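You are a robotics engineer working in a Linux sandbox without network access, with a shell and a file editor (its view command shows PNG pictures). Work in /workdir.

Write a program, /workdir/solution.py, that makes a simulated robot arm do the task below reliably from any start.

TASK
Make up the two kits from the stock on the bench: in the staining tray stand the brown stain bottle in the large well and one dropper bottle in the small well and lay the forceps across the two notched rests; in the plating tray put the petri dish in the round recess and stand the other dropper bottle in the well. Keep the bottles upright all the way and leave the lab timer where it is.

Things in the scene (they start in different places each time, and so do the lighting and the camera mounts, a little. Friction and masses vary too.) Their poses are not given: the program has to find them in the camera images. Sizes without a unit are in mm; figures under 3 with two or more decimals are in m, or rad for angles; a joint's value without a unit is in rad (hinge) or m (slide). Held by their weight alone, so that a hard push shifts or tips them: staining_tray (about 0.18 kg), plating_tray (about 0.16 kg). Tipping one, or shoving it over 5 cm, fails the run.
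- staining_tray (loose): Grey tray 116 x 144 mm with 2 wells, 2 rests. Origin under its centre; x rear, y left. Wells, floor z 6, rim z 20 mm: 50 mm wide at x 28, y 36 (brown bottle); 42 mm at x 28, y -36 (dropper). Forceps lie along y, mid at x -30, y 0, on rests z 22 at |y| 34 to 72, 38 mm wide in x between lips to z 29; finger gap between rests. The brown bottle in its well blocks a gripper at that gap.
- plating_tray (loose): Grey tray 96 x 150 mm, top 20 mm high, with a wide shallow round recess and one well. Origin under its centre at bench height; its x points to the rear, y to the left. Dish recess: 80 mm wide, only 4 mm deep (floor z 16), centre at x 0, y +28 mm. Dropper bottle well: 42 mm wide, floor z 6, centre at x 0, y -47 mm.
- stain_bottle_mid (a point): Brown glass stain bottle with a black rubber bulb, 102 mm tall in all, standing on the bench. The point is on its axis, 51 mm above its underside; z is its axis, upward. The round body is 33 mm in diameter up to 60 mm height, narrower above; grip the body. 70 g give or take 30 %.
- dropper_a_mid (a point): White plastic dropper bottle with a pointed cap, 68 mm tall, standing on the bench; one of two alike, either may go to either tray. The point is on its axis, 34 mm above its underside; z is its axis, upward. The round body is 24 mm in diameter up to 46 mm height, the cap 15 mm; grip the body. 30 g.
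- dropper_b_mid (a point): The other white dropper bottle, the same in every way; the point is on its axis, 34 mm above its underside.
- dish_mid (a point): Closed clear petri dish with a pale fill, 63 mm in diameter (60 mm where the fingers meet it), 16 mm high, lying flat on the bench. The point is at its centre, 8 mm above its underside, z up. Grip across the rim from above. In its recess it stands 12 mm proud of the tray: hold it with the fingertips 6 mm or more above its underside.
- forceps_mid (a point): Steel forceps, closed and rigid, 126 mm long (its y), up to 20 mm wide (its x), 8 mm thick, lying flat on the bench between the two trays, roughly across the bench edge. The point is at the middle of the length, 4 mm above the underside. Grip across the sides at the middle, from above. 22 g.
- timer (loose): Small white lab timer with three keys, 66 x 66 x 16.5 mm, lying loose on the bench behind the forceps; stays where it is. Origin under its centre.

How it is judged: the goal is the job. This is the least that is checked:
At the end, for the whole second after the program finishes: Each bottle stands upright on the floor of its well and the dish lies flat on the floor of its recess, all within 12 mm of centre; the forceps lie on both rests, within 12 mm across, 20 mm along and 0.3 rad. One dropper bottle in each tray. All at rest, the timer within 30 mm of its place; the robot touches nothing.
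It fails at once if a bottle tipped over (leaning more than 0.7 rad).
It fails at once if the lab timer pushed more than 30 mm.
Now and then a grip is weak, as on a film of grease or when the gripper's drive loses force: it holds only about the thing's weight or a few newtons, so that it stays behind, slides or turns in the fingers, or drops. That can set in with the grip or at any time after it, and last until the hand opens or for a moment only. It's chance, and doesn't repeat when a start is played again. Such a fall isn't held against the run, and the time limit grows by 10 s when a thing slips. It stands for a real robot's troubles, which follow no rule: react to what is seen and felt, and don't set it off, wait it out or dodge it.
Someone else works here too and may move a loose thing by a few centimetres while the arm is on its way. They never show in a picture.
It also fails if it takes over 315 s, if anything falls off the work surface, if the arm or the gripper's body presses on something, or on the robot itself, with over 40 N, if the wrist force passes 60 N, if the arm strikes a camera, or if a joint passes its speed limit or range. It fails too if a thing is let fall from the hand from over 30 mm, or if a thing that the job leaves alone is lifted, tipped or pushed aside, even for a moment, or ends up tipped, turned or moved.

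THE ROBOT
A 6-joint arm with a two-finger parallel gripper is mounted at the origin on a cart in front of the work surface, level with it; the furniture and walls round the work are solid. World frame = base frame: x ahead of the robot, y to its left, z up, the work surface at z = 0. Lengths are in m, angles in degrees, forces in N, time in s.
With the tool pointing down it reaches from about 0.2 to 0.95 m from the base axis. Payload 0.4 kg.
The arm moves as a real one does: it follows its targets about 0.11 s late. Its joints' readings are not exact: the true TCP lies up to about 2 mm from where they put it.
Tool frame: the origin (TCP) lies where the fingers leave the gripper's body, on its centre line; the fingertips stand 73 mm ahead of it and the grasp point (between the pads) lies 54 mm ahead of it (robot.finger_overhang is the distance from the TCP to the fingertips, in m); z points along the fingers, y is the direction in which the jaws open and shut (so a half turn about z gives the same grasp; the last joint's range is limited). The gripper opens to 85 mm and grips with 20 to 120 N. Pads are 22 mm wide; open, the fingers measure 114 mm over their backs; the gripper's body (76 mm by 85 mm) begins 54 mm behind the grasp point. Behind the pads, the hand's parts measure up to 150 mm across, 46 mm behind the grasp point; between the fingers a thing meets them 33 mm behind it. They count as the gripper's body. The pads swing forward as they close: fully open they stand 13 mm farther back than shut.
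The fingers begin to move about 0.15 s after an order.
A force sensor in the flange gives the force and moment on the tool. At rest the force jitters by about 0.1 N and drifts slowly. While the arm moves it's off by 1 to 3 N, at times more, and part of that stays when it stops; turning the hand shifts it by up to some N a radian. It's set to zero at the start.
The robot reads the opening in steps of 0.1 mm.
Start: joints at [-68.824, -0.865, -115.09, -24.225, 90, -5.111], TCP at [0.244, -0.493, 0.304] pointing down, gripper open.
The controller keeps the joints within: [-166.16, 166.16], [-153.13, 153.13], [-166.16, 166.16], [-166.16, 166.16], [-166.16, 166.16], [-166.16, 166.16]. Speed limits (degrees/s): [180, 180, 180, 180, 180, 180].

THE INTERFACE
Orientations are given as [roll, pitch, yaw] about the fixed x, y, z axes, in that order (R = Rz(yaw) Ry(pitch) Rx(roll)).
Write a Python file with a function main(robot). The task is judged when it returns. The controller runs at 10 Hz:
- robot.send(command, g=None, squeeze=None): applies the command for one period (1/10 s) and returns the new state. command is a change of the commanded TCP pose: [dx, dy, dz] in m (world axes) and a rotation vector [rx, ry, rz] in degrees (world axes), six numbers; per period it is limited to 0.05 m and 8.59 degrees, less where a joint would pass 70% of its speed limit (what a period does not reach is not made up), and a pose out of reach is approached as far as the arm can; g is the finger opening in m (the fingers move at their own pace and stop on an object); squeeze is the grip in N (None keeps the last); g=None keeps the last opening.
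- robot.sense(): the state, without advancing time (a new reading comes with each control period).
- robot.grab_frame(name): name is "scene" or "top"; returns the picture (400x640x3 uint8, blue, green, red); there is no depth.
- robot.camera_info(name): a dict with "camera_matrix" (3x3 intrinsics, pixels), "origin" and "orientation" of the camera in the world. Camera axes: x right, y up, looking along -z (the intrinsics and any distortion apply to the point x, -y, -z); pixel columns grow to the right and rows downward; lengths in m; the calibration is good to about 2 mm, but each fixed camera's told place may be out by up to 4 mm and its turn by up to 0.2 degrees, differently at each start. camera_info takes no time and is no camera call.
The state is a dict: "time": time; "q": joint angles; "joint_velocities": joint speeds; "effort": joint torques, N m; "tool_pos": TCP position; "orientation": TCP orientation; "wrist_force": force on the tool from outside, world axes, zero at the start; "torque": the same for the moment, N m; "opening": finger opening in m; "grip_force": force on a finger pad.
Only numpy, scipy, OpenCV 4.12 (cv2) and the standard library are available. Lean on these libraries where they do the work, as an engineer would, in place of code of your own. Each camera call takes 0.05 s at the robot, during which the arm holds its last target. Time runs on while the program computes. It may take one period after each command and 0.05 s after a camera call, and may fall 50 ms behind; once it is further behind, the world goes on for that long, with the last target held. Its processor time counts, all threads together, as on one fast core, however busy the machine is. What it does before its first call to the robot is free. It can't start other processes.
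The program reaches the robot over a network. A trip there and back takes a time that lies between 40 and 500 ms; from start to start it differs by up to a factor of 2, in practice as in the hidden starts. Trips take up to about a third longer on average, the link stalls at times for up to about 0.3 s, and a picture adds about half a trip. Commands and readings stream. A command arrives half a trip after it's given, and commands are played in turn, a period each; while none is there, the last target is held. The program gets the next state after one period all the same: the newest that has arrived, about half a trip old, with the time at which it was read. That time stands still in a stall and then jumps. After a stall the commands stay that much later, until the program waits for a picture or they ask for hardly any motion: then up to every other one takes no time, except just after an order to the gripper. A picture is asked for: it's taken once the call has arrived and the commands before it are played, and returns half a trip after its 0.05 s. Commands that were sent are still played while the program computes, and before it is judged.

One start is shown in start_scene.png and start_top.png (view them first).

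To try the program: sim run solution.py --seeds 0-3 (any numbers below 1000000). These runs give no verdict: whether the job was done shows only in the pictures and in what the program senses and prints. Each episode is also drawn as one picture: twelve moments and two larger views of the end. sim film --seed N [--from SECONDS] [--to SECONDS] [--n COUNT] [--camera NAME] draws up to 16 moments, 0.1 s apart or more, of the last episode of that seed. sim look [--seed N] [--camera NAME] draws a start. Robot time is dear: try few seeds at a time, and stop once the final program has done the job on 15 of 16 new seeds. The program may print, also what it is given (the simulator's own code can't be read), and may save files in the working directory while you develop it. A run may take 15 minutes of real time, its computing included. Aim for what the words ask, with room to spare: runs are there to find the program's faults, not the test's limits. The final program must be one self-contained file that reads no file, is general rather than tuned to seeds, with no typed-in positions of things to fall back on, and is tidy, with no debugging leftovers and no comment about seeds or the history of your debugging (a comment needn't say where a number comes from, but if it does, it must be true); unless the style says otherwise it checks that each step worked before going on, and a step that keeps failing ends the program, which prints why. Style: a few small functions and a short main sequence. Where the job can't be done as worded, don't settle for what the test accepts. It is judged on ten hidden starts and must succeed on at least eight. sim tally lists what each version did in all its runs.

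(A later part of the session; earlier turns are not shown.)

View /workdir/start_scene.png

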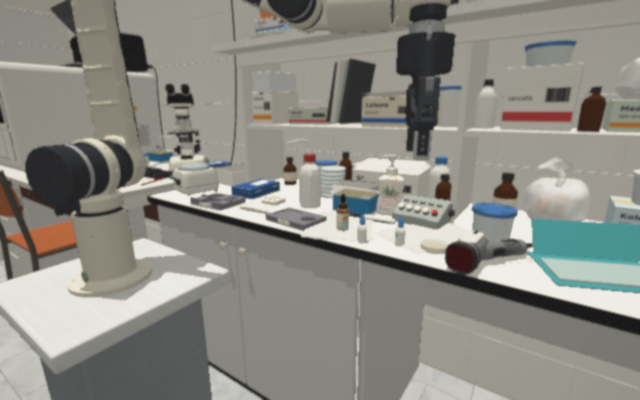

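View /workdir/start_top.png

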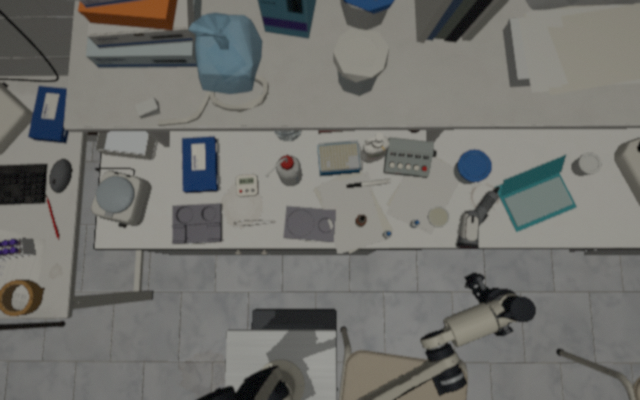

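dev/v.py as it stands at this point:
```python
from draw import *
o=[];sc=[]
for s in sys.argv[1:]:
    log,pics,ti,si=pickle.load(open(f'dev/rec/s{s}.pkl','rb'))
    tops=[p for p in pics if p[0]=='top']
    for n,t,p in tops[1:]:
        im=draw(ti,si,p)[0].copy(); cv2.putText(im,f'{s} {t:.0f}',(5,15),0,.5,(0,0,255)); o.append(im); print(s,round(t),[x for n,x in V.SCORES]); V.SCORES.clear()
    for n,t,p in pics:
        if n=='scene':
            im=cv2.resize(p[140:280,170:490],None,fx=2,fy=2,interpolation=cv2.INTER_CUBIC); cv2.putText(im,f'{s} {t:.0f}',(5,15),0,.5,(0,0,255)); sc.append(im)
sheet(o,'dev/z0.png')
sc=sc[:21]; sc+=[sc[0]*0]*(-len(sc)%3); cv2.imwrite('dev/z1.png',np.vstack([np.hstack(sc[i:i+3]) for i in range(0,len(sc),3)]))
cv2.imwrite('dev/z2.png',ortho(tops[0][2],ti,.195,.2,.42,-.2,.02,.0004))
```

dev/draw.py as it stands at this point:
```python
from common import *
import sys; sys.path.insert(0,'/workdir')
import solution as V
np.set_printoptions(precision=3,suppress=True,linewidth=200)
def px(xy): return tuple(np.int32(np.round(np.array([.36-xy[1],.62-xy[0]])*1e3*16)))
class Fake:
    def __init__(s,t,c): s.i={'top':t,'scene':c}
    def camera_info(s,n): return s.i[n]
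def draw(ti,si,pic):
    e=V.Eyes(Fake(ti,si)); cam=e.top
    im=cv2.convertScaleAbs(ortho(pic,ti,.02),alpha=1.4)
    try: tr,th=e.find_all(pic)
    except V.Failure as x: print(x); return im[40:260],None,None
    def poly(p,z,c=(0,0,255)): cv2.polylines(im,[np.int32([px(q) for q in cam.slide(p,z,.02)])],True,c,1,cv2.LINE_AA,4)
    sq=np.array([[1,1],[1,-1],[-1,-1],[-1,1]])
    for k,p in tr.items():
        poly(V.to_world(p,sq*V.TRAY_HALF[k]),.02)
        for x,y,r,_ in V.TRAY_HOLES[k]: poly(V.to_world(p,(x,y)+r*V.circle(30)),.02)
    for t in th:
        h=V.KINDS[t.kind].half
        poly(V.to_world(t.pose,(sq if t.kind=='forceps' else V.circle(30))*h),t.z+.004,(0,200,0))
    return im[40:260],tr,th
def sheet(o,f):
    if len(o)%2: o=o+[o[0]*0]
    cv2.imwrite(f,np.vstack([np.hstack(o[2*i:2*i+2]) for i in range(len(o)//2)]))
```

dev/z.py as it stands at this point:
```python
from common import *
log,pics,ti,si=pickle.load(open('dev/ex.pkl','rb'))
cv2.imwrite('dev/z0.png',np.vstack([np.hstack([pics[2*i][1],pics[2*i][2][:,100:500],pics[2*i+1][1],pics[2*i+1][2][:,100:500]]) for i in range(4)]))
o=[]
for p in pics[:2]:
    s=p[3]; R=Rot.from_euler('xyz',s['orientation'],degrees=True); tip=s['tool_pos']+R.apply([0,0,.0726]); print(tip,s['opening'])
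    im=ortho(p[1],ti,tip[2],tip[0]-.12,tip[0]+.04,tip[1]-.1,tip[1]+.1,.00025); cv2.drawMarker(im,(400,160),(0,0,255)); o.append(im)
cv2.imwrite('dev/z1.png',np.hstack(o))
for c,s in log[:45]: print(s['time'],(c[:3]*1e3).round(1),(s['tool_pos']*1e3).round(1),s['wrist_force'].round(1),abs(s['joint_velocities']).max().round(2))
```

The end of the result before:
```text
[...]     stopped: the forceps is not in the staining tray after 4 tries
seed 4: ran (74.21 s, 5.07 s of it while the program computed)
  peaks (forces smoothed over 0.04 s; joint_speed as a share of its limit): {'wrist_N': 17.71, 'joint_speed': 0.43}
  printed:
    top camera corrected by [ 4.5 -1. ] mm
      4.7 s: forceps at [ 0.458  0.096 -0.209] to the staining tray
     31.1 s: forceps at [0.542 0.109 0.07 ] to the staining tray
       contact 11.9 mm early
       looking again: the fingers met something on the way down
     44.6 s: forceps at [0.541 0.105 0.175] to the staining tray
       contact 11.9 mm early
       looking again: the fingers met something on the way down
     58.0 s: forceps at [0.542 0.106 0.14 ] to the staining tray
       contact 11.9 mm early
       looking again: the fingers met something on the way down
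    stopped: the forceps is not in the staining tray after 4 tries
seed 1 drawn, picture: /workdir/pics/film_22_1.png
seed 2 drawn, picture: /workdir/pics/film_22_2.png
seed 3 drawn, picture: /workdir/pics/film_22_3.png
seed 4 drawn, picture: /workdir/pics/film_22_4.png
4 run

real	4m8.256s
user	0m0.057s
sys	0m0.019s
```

```bash
cd /workdir; python3 dev/v.py 2 3 4
```

View /workdir/dev/z0.png

```text
2 7 [0.86, 0.9, 0.51, 0.49, 0.93, 0.9, 0.23]
2 22 [0.86, 0.9, 0.52, 0.49, 0.93, 0.89, 0.24]
2 36 [0.86, 0.9, 0.53, 0.5, 0.92, 0.9, 0.23]
2 62 [0.86, 0.9, 0.52, 0.49, 0.93, 0.89, 0.27]
2 93 [0.84, 0.91, 0.57, 0.52, 0.9, 0.89, 0.27]
2 108 [0.83, 0.9, 0.55, 0.52, 0.92, 0.9, 0.31]
2 135 [0.83, 0.94, 0.56, 0.51, 0.94, 1.04, 0.31]
2 164 [0.83, 0.95, 0.56, 0.48, 0.94, 1.04, 0.31]
2 200 [0.78, 0.94, 0.55, 0.48, 1.09, 1.04, 0.31]
3 7 [0.76, 0.85, 0.48, 0.48, 1.39, 0.96, 0.26]
3 32 [0.76, 0.85, 0.48, 0.48, 1.36, 0.97, 0.19]
3 46 [0.76, 0.85, 0.48, 0.47, 1.38, 0.97, 0.19]
3 58 [0.75, 0.85, 0.48, 0.48, 1.38, 0.96, 0.18]
3 72 [0.76, 0.85, 0.48, 0.47, 1.38, 0.97, 0.18]
4 7 [0.97, 0.78, 0.46, 0.44, 1.24, 1.19, 0.21]
4 32 [0.97, 0.79, 0.45, 0.43, 1.25, 1.19, 0.2]
4 46 [0.97, 0.78, 0.45, 0.43, 1.25, 1.19, 0.19]
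4 59 [0.97, 0.79, 0.45, 0.43, 1.24, 1.19, 0.19]
4 72 [0.97, 0.79, 0.45, 0.43, 1.25, 1.19, 0.18]
```

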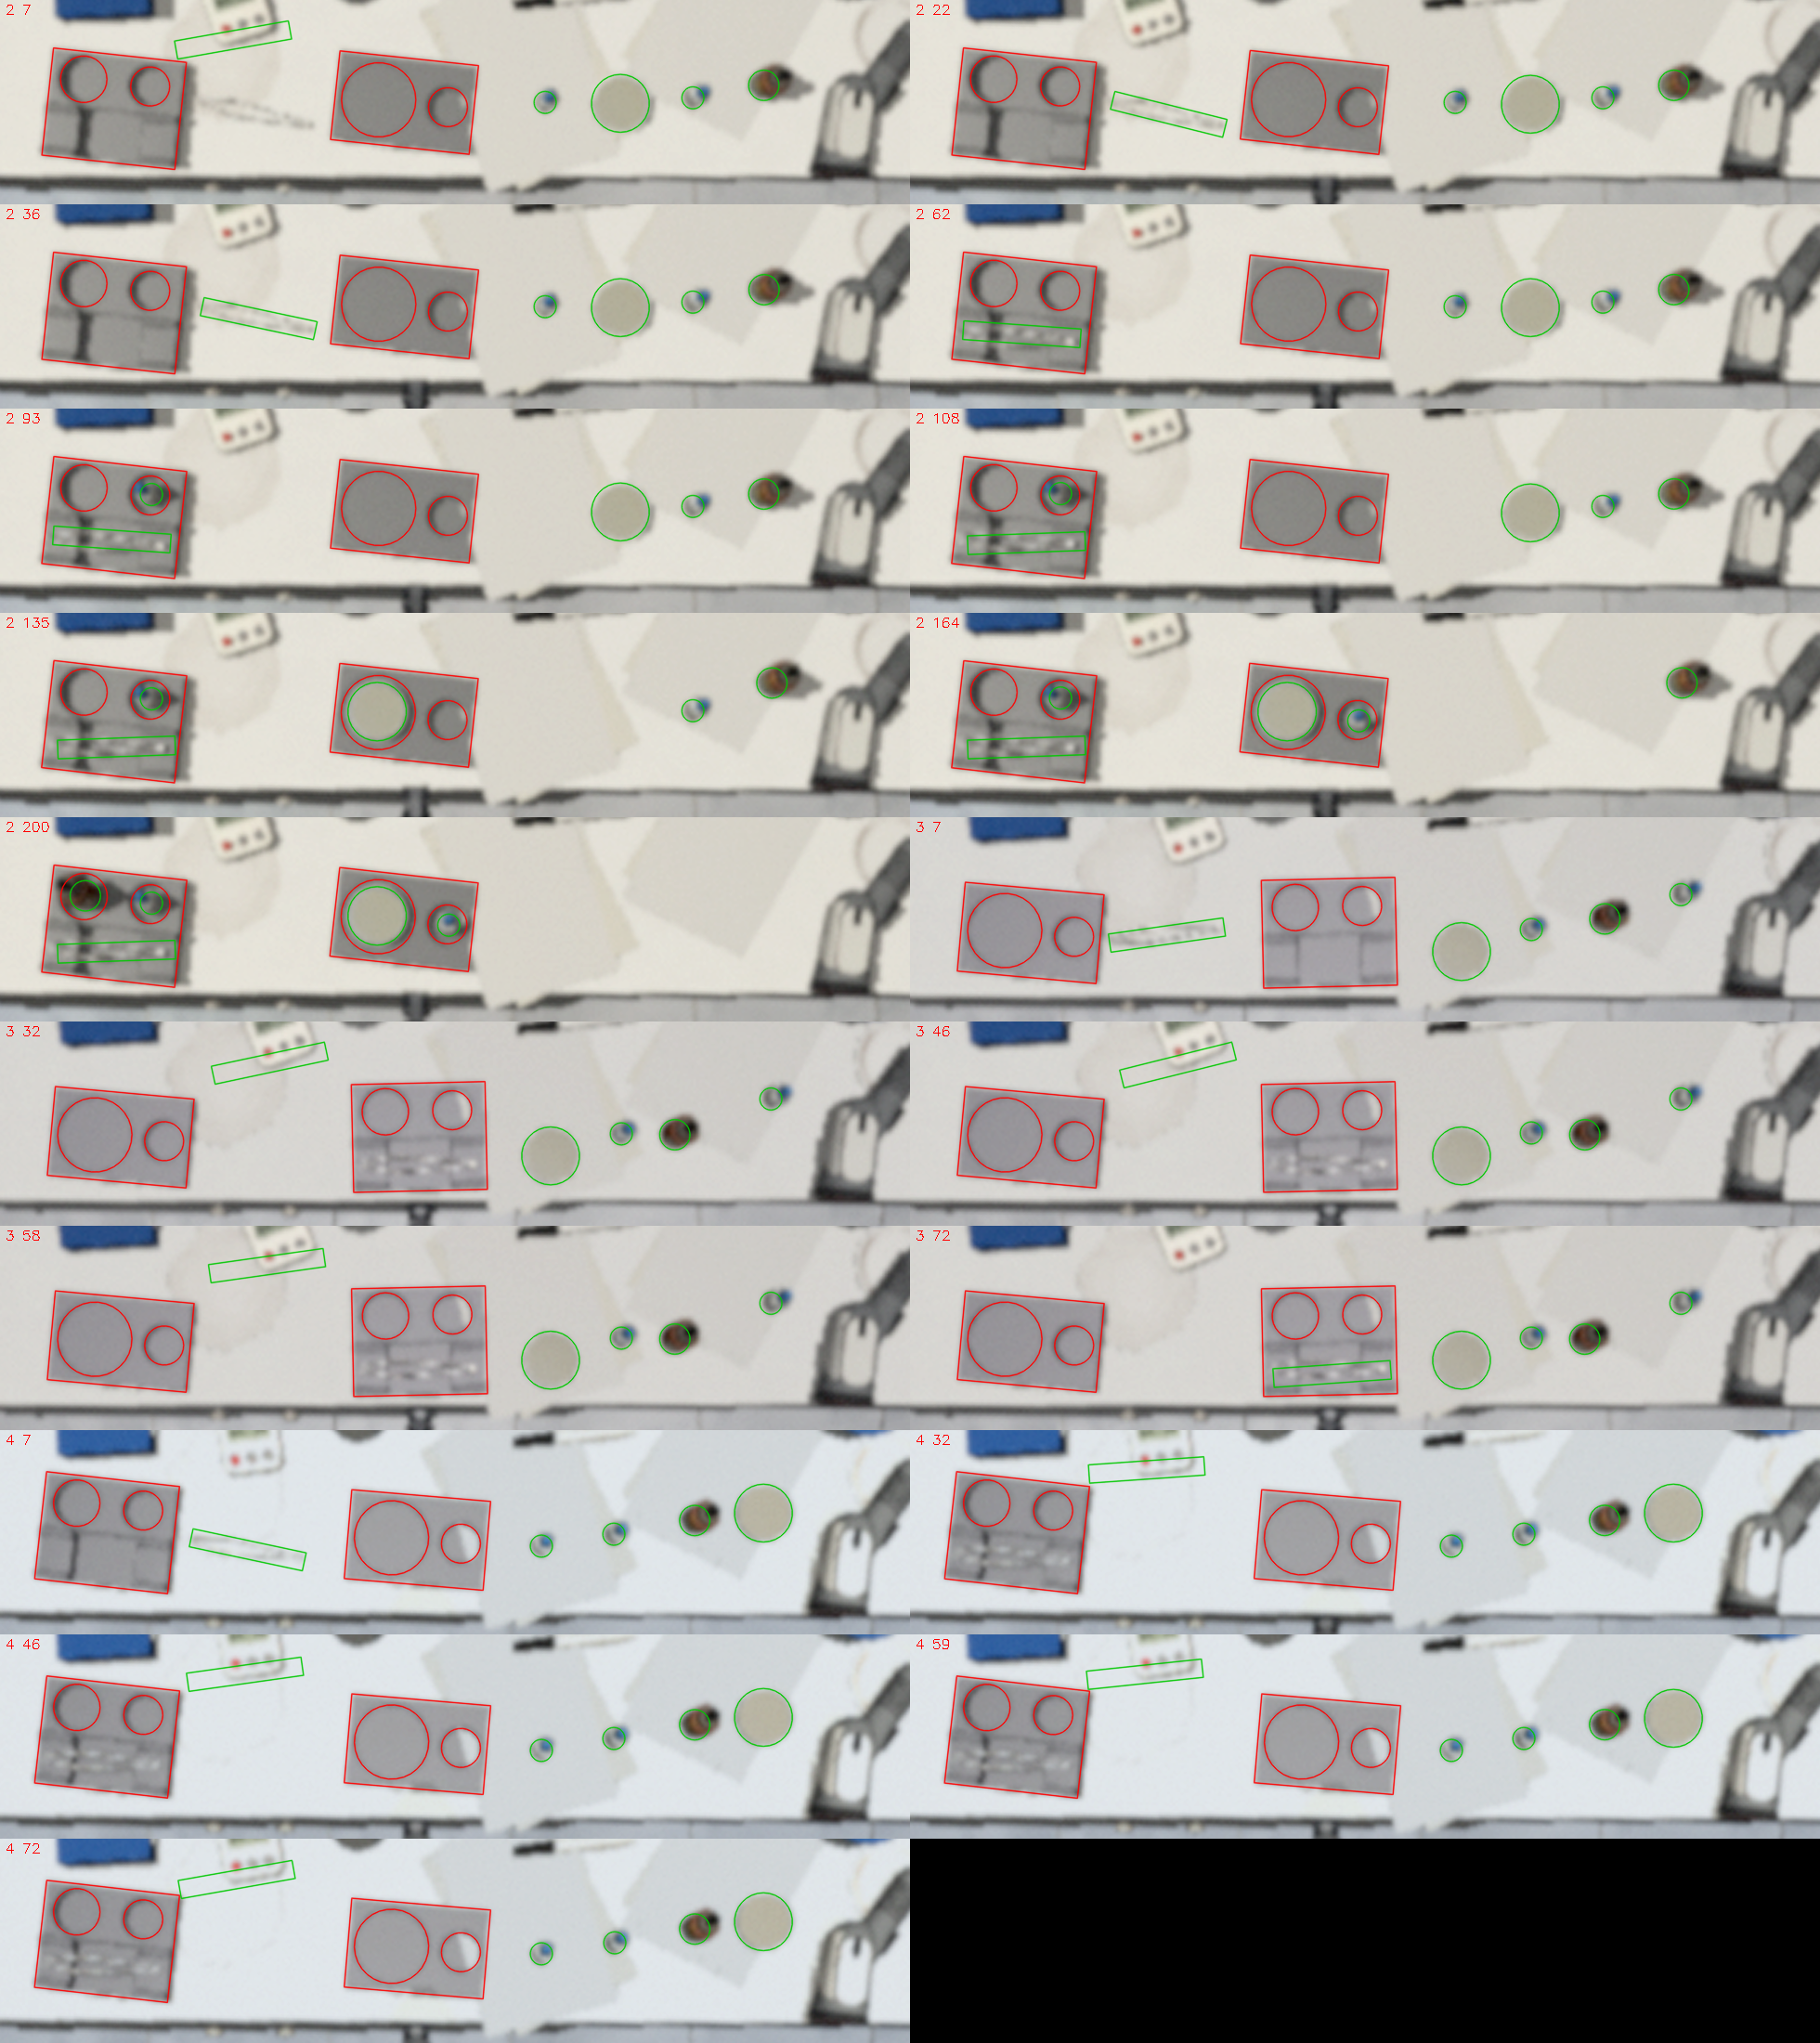

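```bash
cd /workdir; cat > dev/z.py <<'E'
from draw import *
rows=[]
for s in range(5):
    log,pics,ti,si=pickle.load(open(f'dev/rec/s{s}.pkl','rb')); tops=[p[2] for p in pics if p[0]=='top'][1:]
    cam=V.Camera(ti); p=V.find_trays(cam,tops[0])['staining']; f=V.find_forceps
    g=lambda t,z=.026:ortho(t,ti,z,p[0]-.07,p[0]+.07,p[1]-.09,p[1]+.09,.0005)
    k=3 if s==2 else 1
    d=lambda t:np.uint8(np.clip(128+400*(V.log_colour(g(t))-V.log_colour(g(tops[0]))),0,255))
    rows.append(np.hstack([cv2.convertScaleAbs(x,alpha=2.5,beta=-150) for x in (ortho(tops[0],ti,.004,.39,.53,0,.18,.0005),g(tops[k]))]+[d(tops[k]),d(tops[-1])]))
cv2.imwrite('dev/z0.png',np.vstack(rows))
E
python3 dev/z.py
```

View /workdir/dev/z0.png

```text
Traceback (most recent call last):
  File "/workdir/dev/z.py", line 9, in <module>
    rows.append(np.hstack([cv2.convertScaleAbs(x,alpha=2.5,beta=-150) for x in (ortho(tops[0],ti,.004,.39,.53,0,.18,.0005),g(tops[k]))]+[d(tops[k]),d(tops[-1])]))
                ~~~~~~~~~^^^^^^^^^^^^^^^^^^^^^^^^^^^^^^^^^^^^^^^^^^^^^^^^^^^^^^^^^^^^^^^^^^^^^^^^^^^^^^^^^^^^^^^^^^^^^^^^^^^^^^^^^^^^^^^^^^^^^^^^^^^^^^^^^^^^^^^^
ValueError: all the input array dimensions except for the concatenation axis must match exactly, but along dimension 0, the array at index 0 has size 280 and the array at index 1 has size 281
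```

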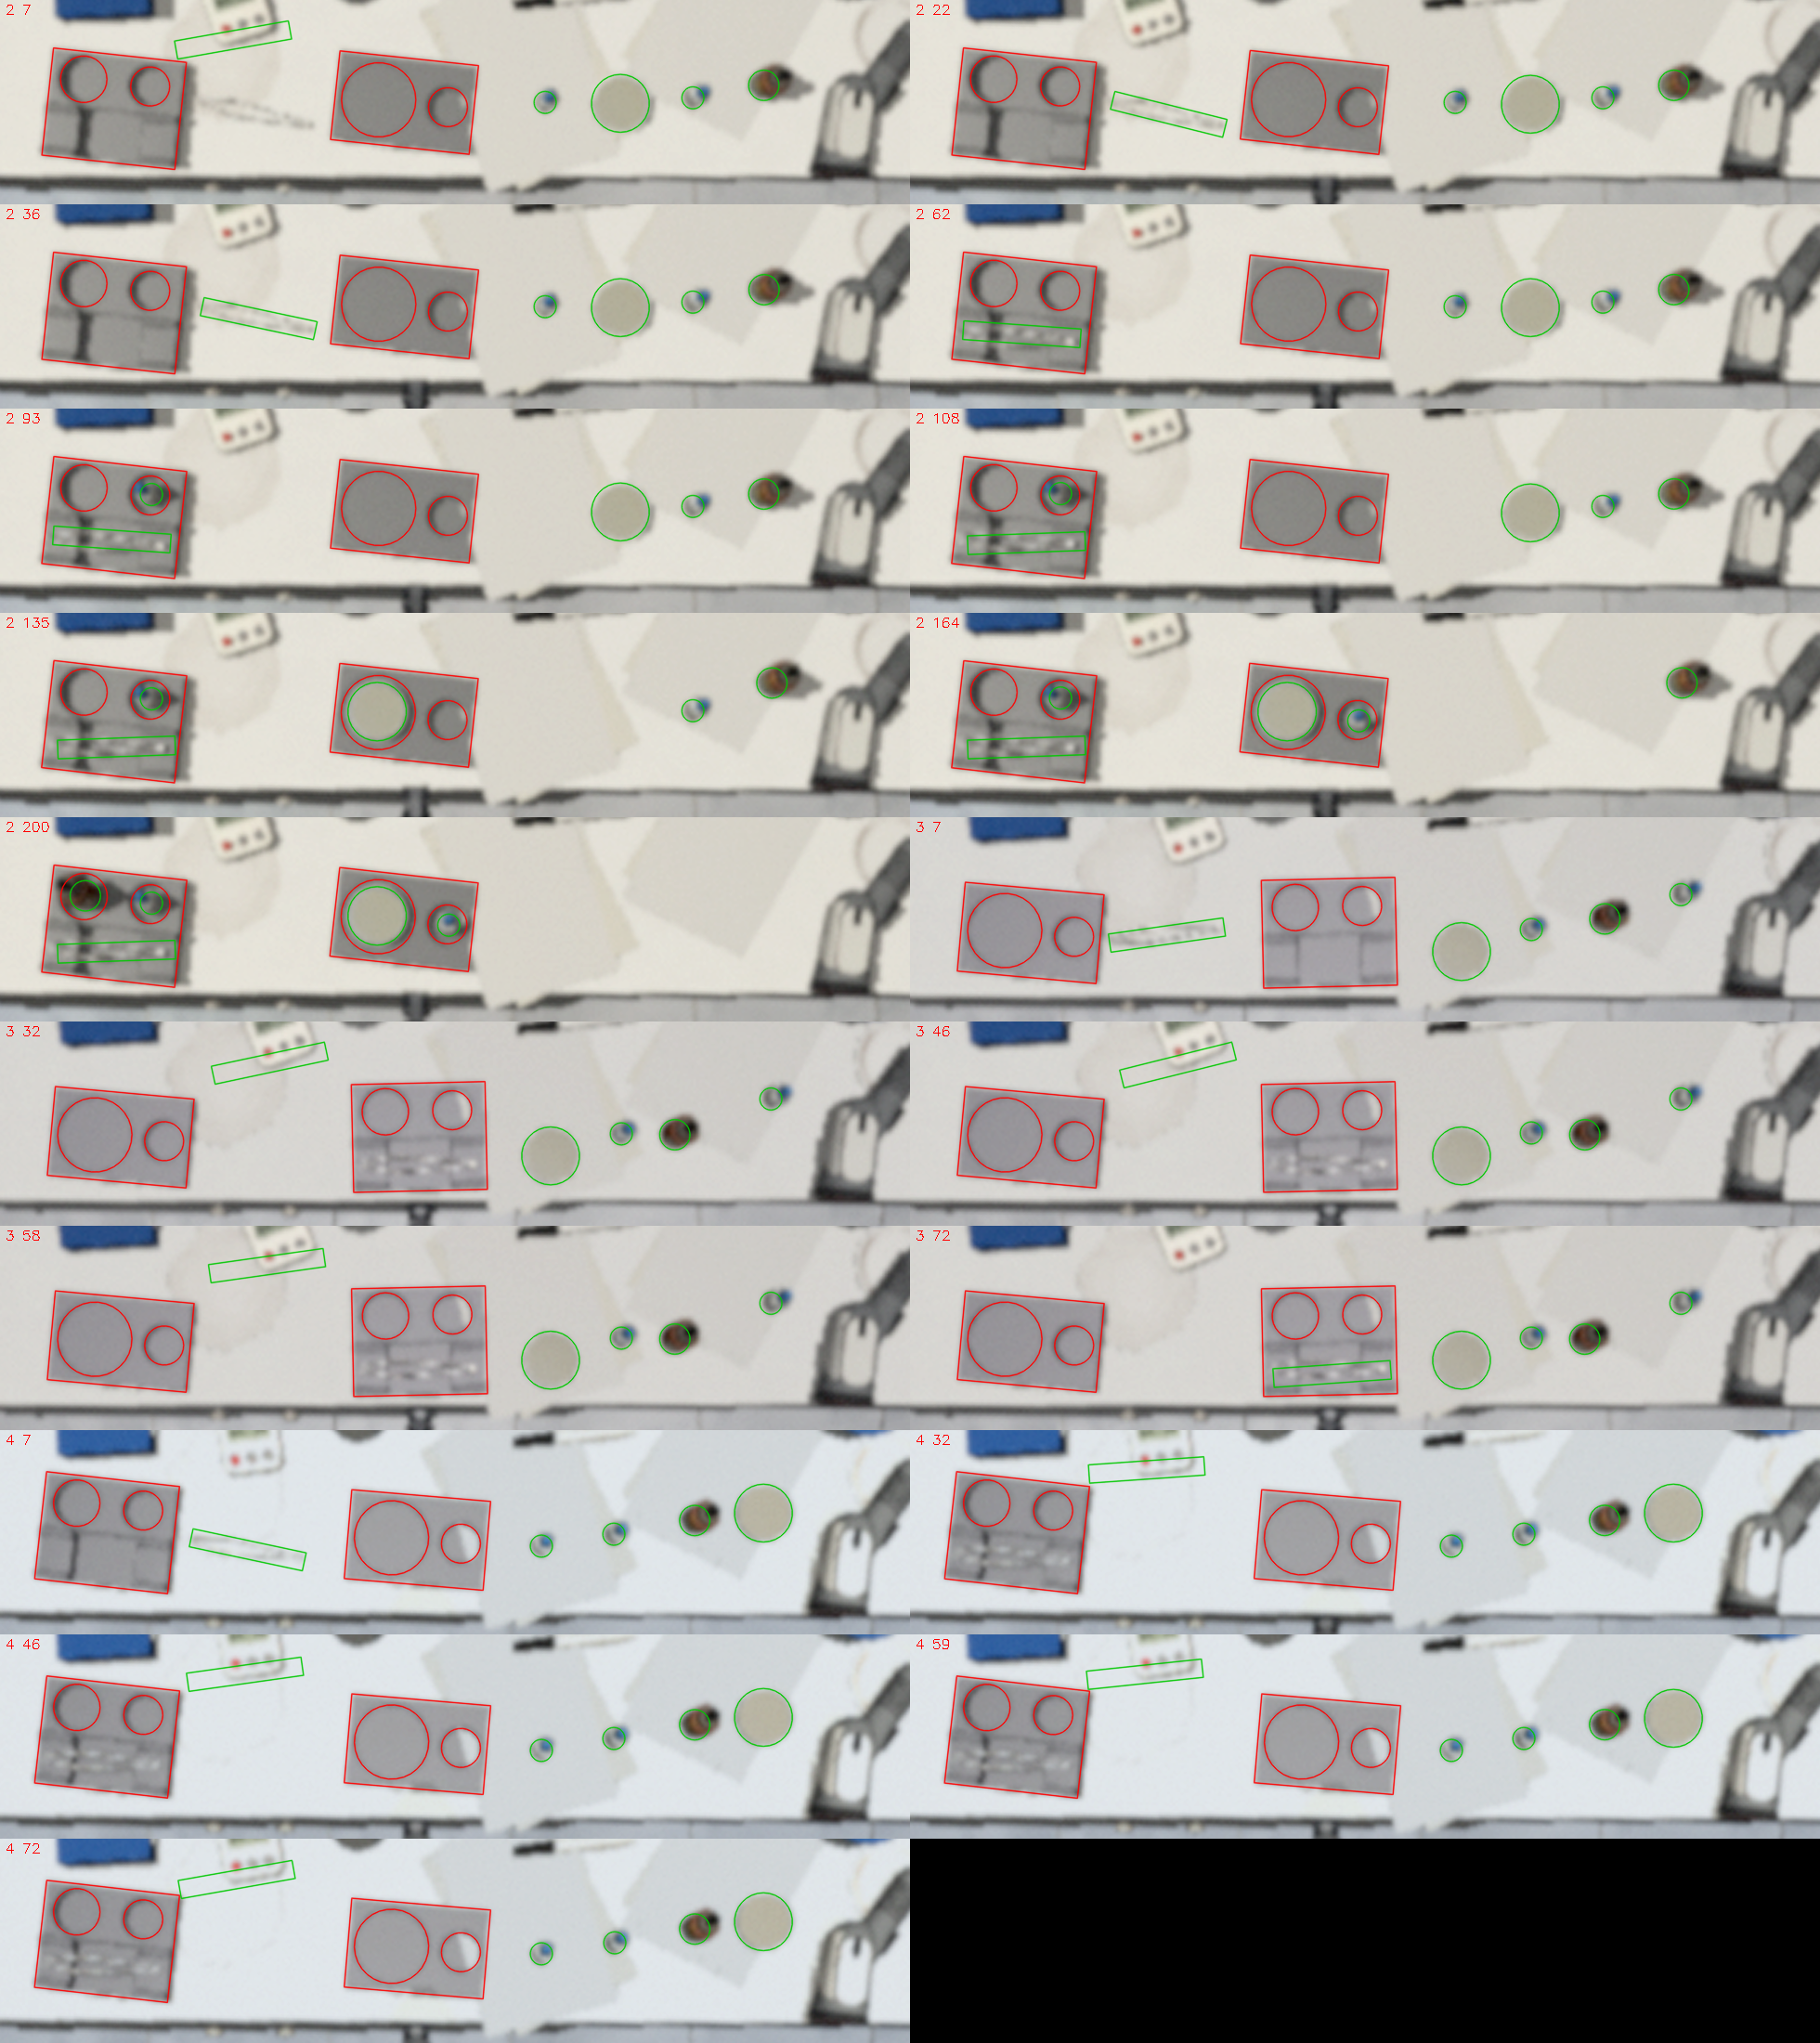

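```bash
cd /workdir; sed -i 's/p\[1\]+.09,.0005)/p[1]+.09,.0005)[:280,:360]/; s/.18,.0005)/.18,.0005)[:280,:360]/; s/z0.png/z3.png/' dev/z.py; python3 dev/z.py
```

View /workdir/dev/z3.png

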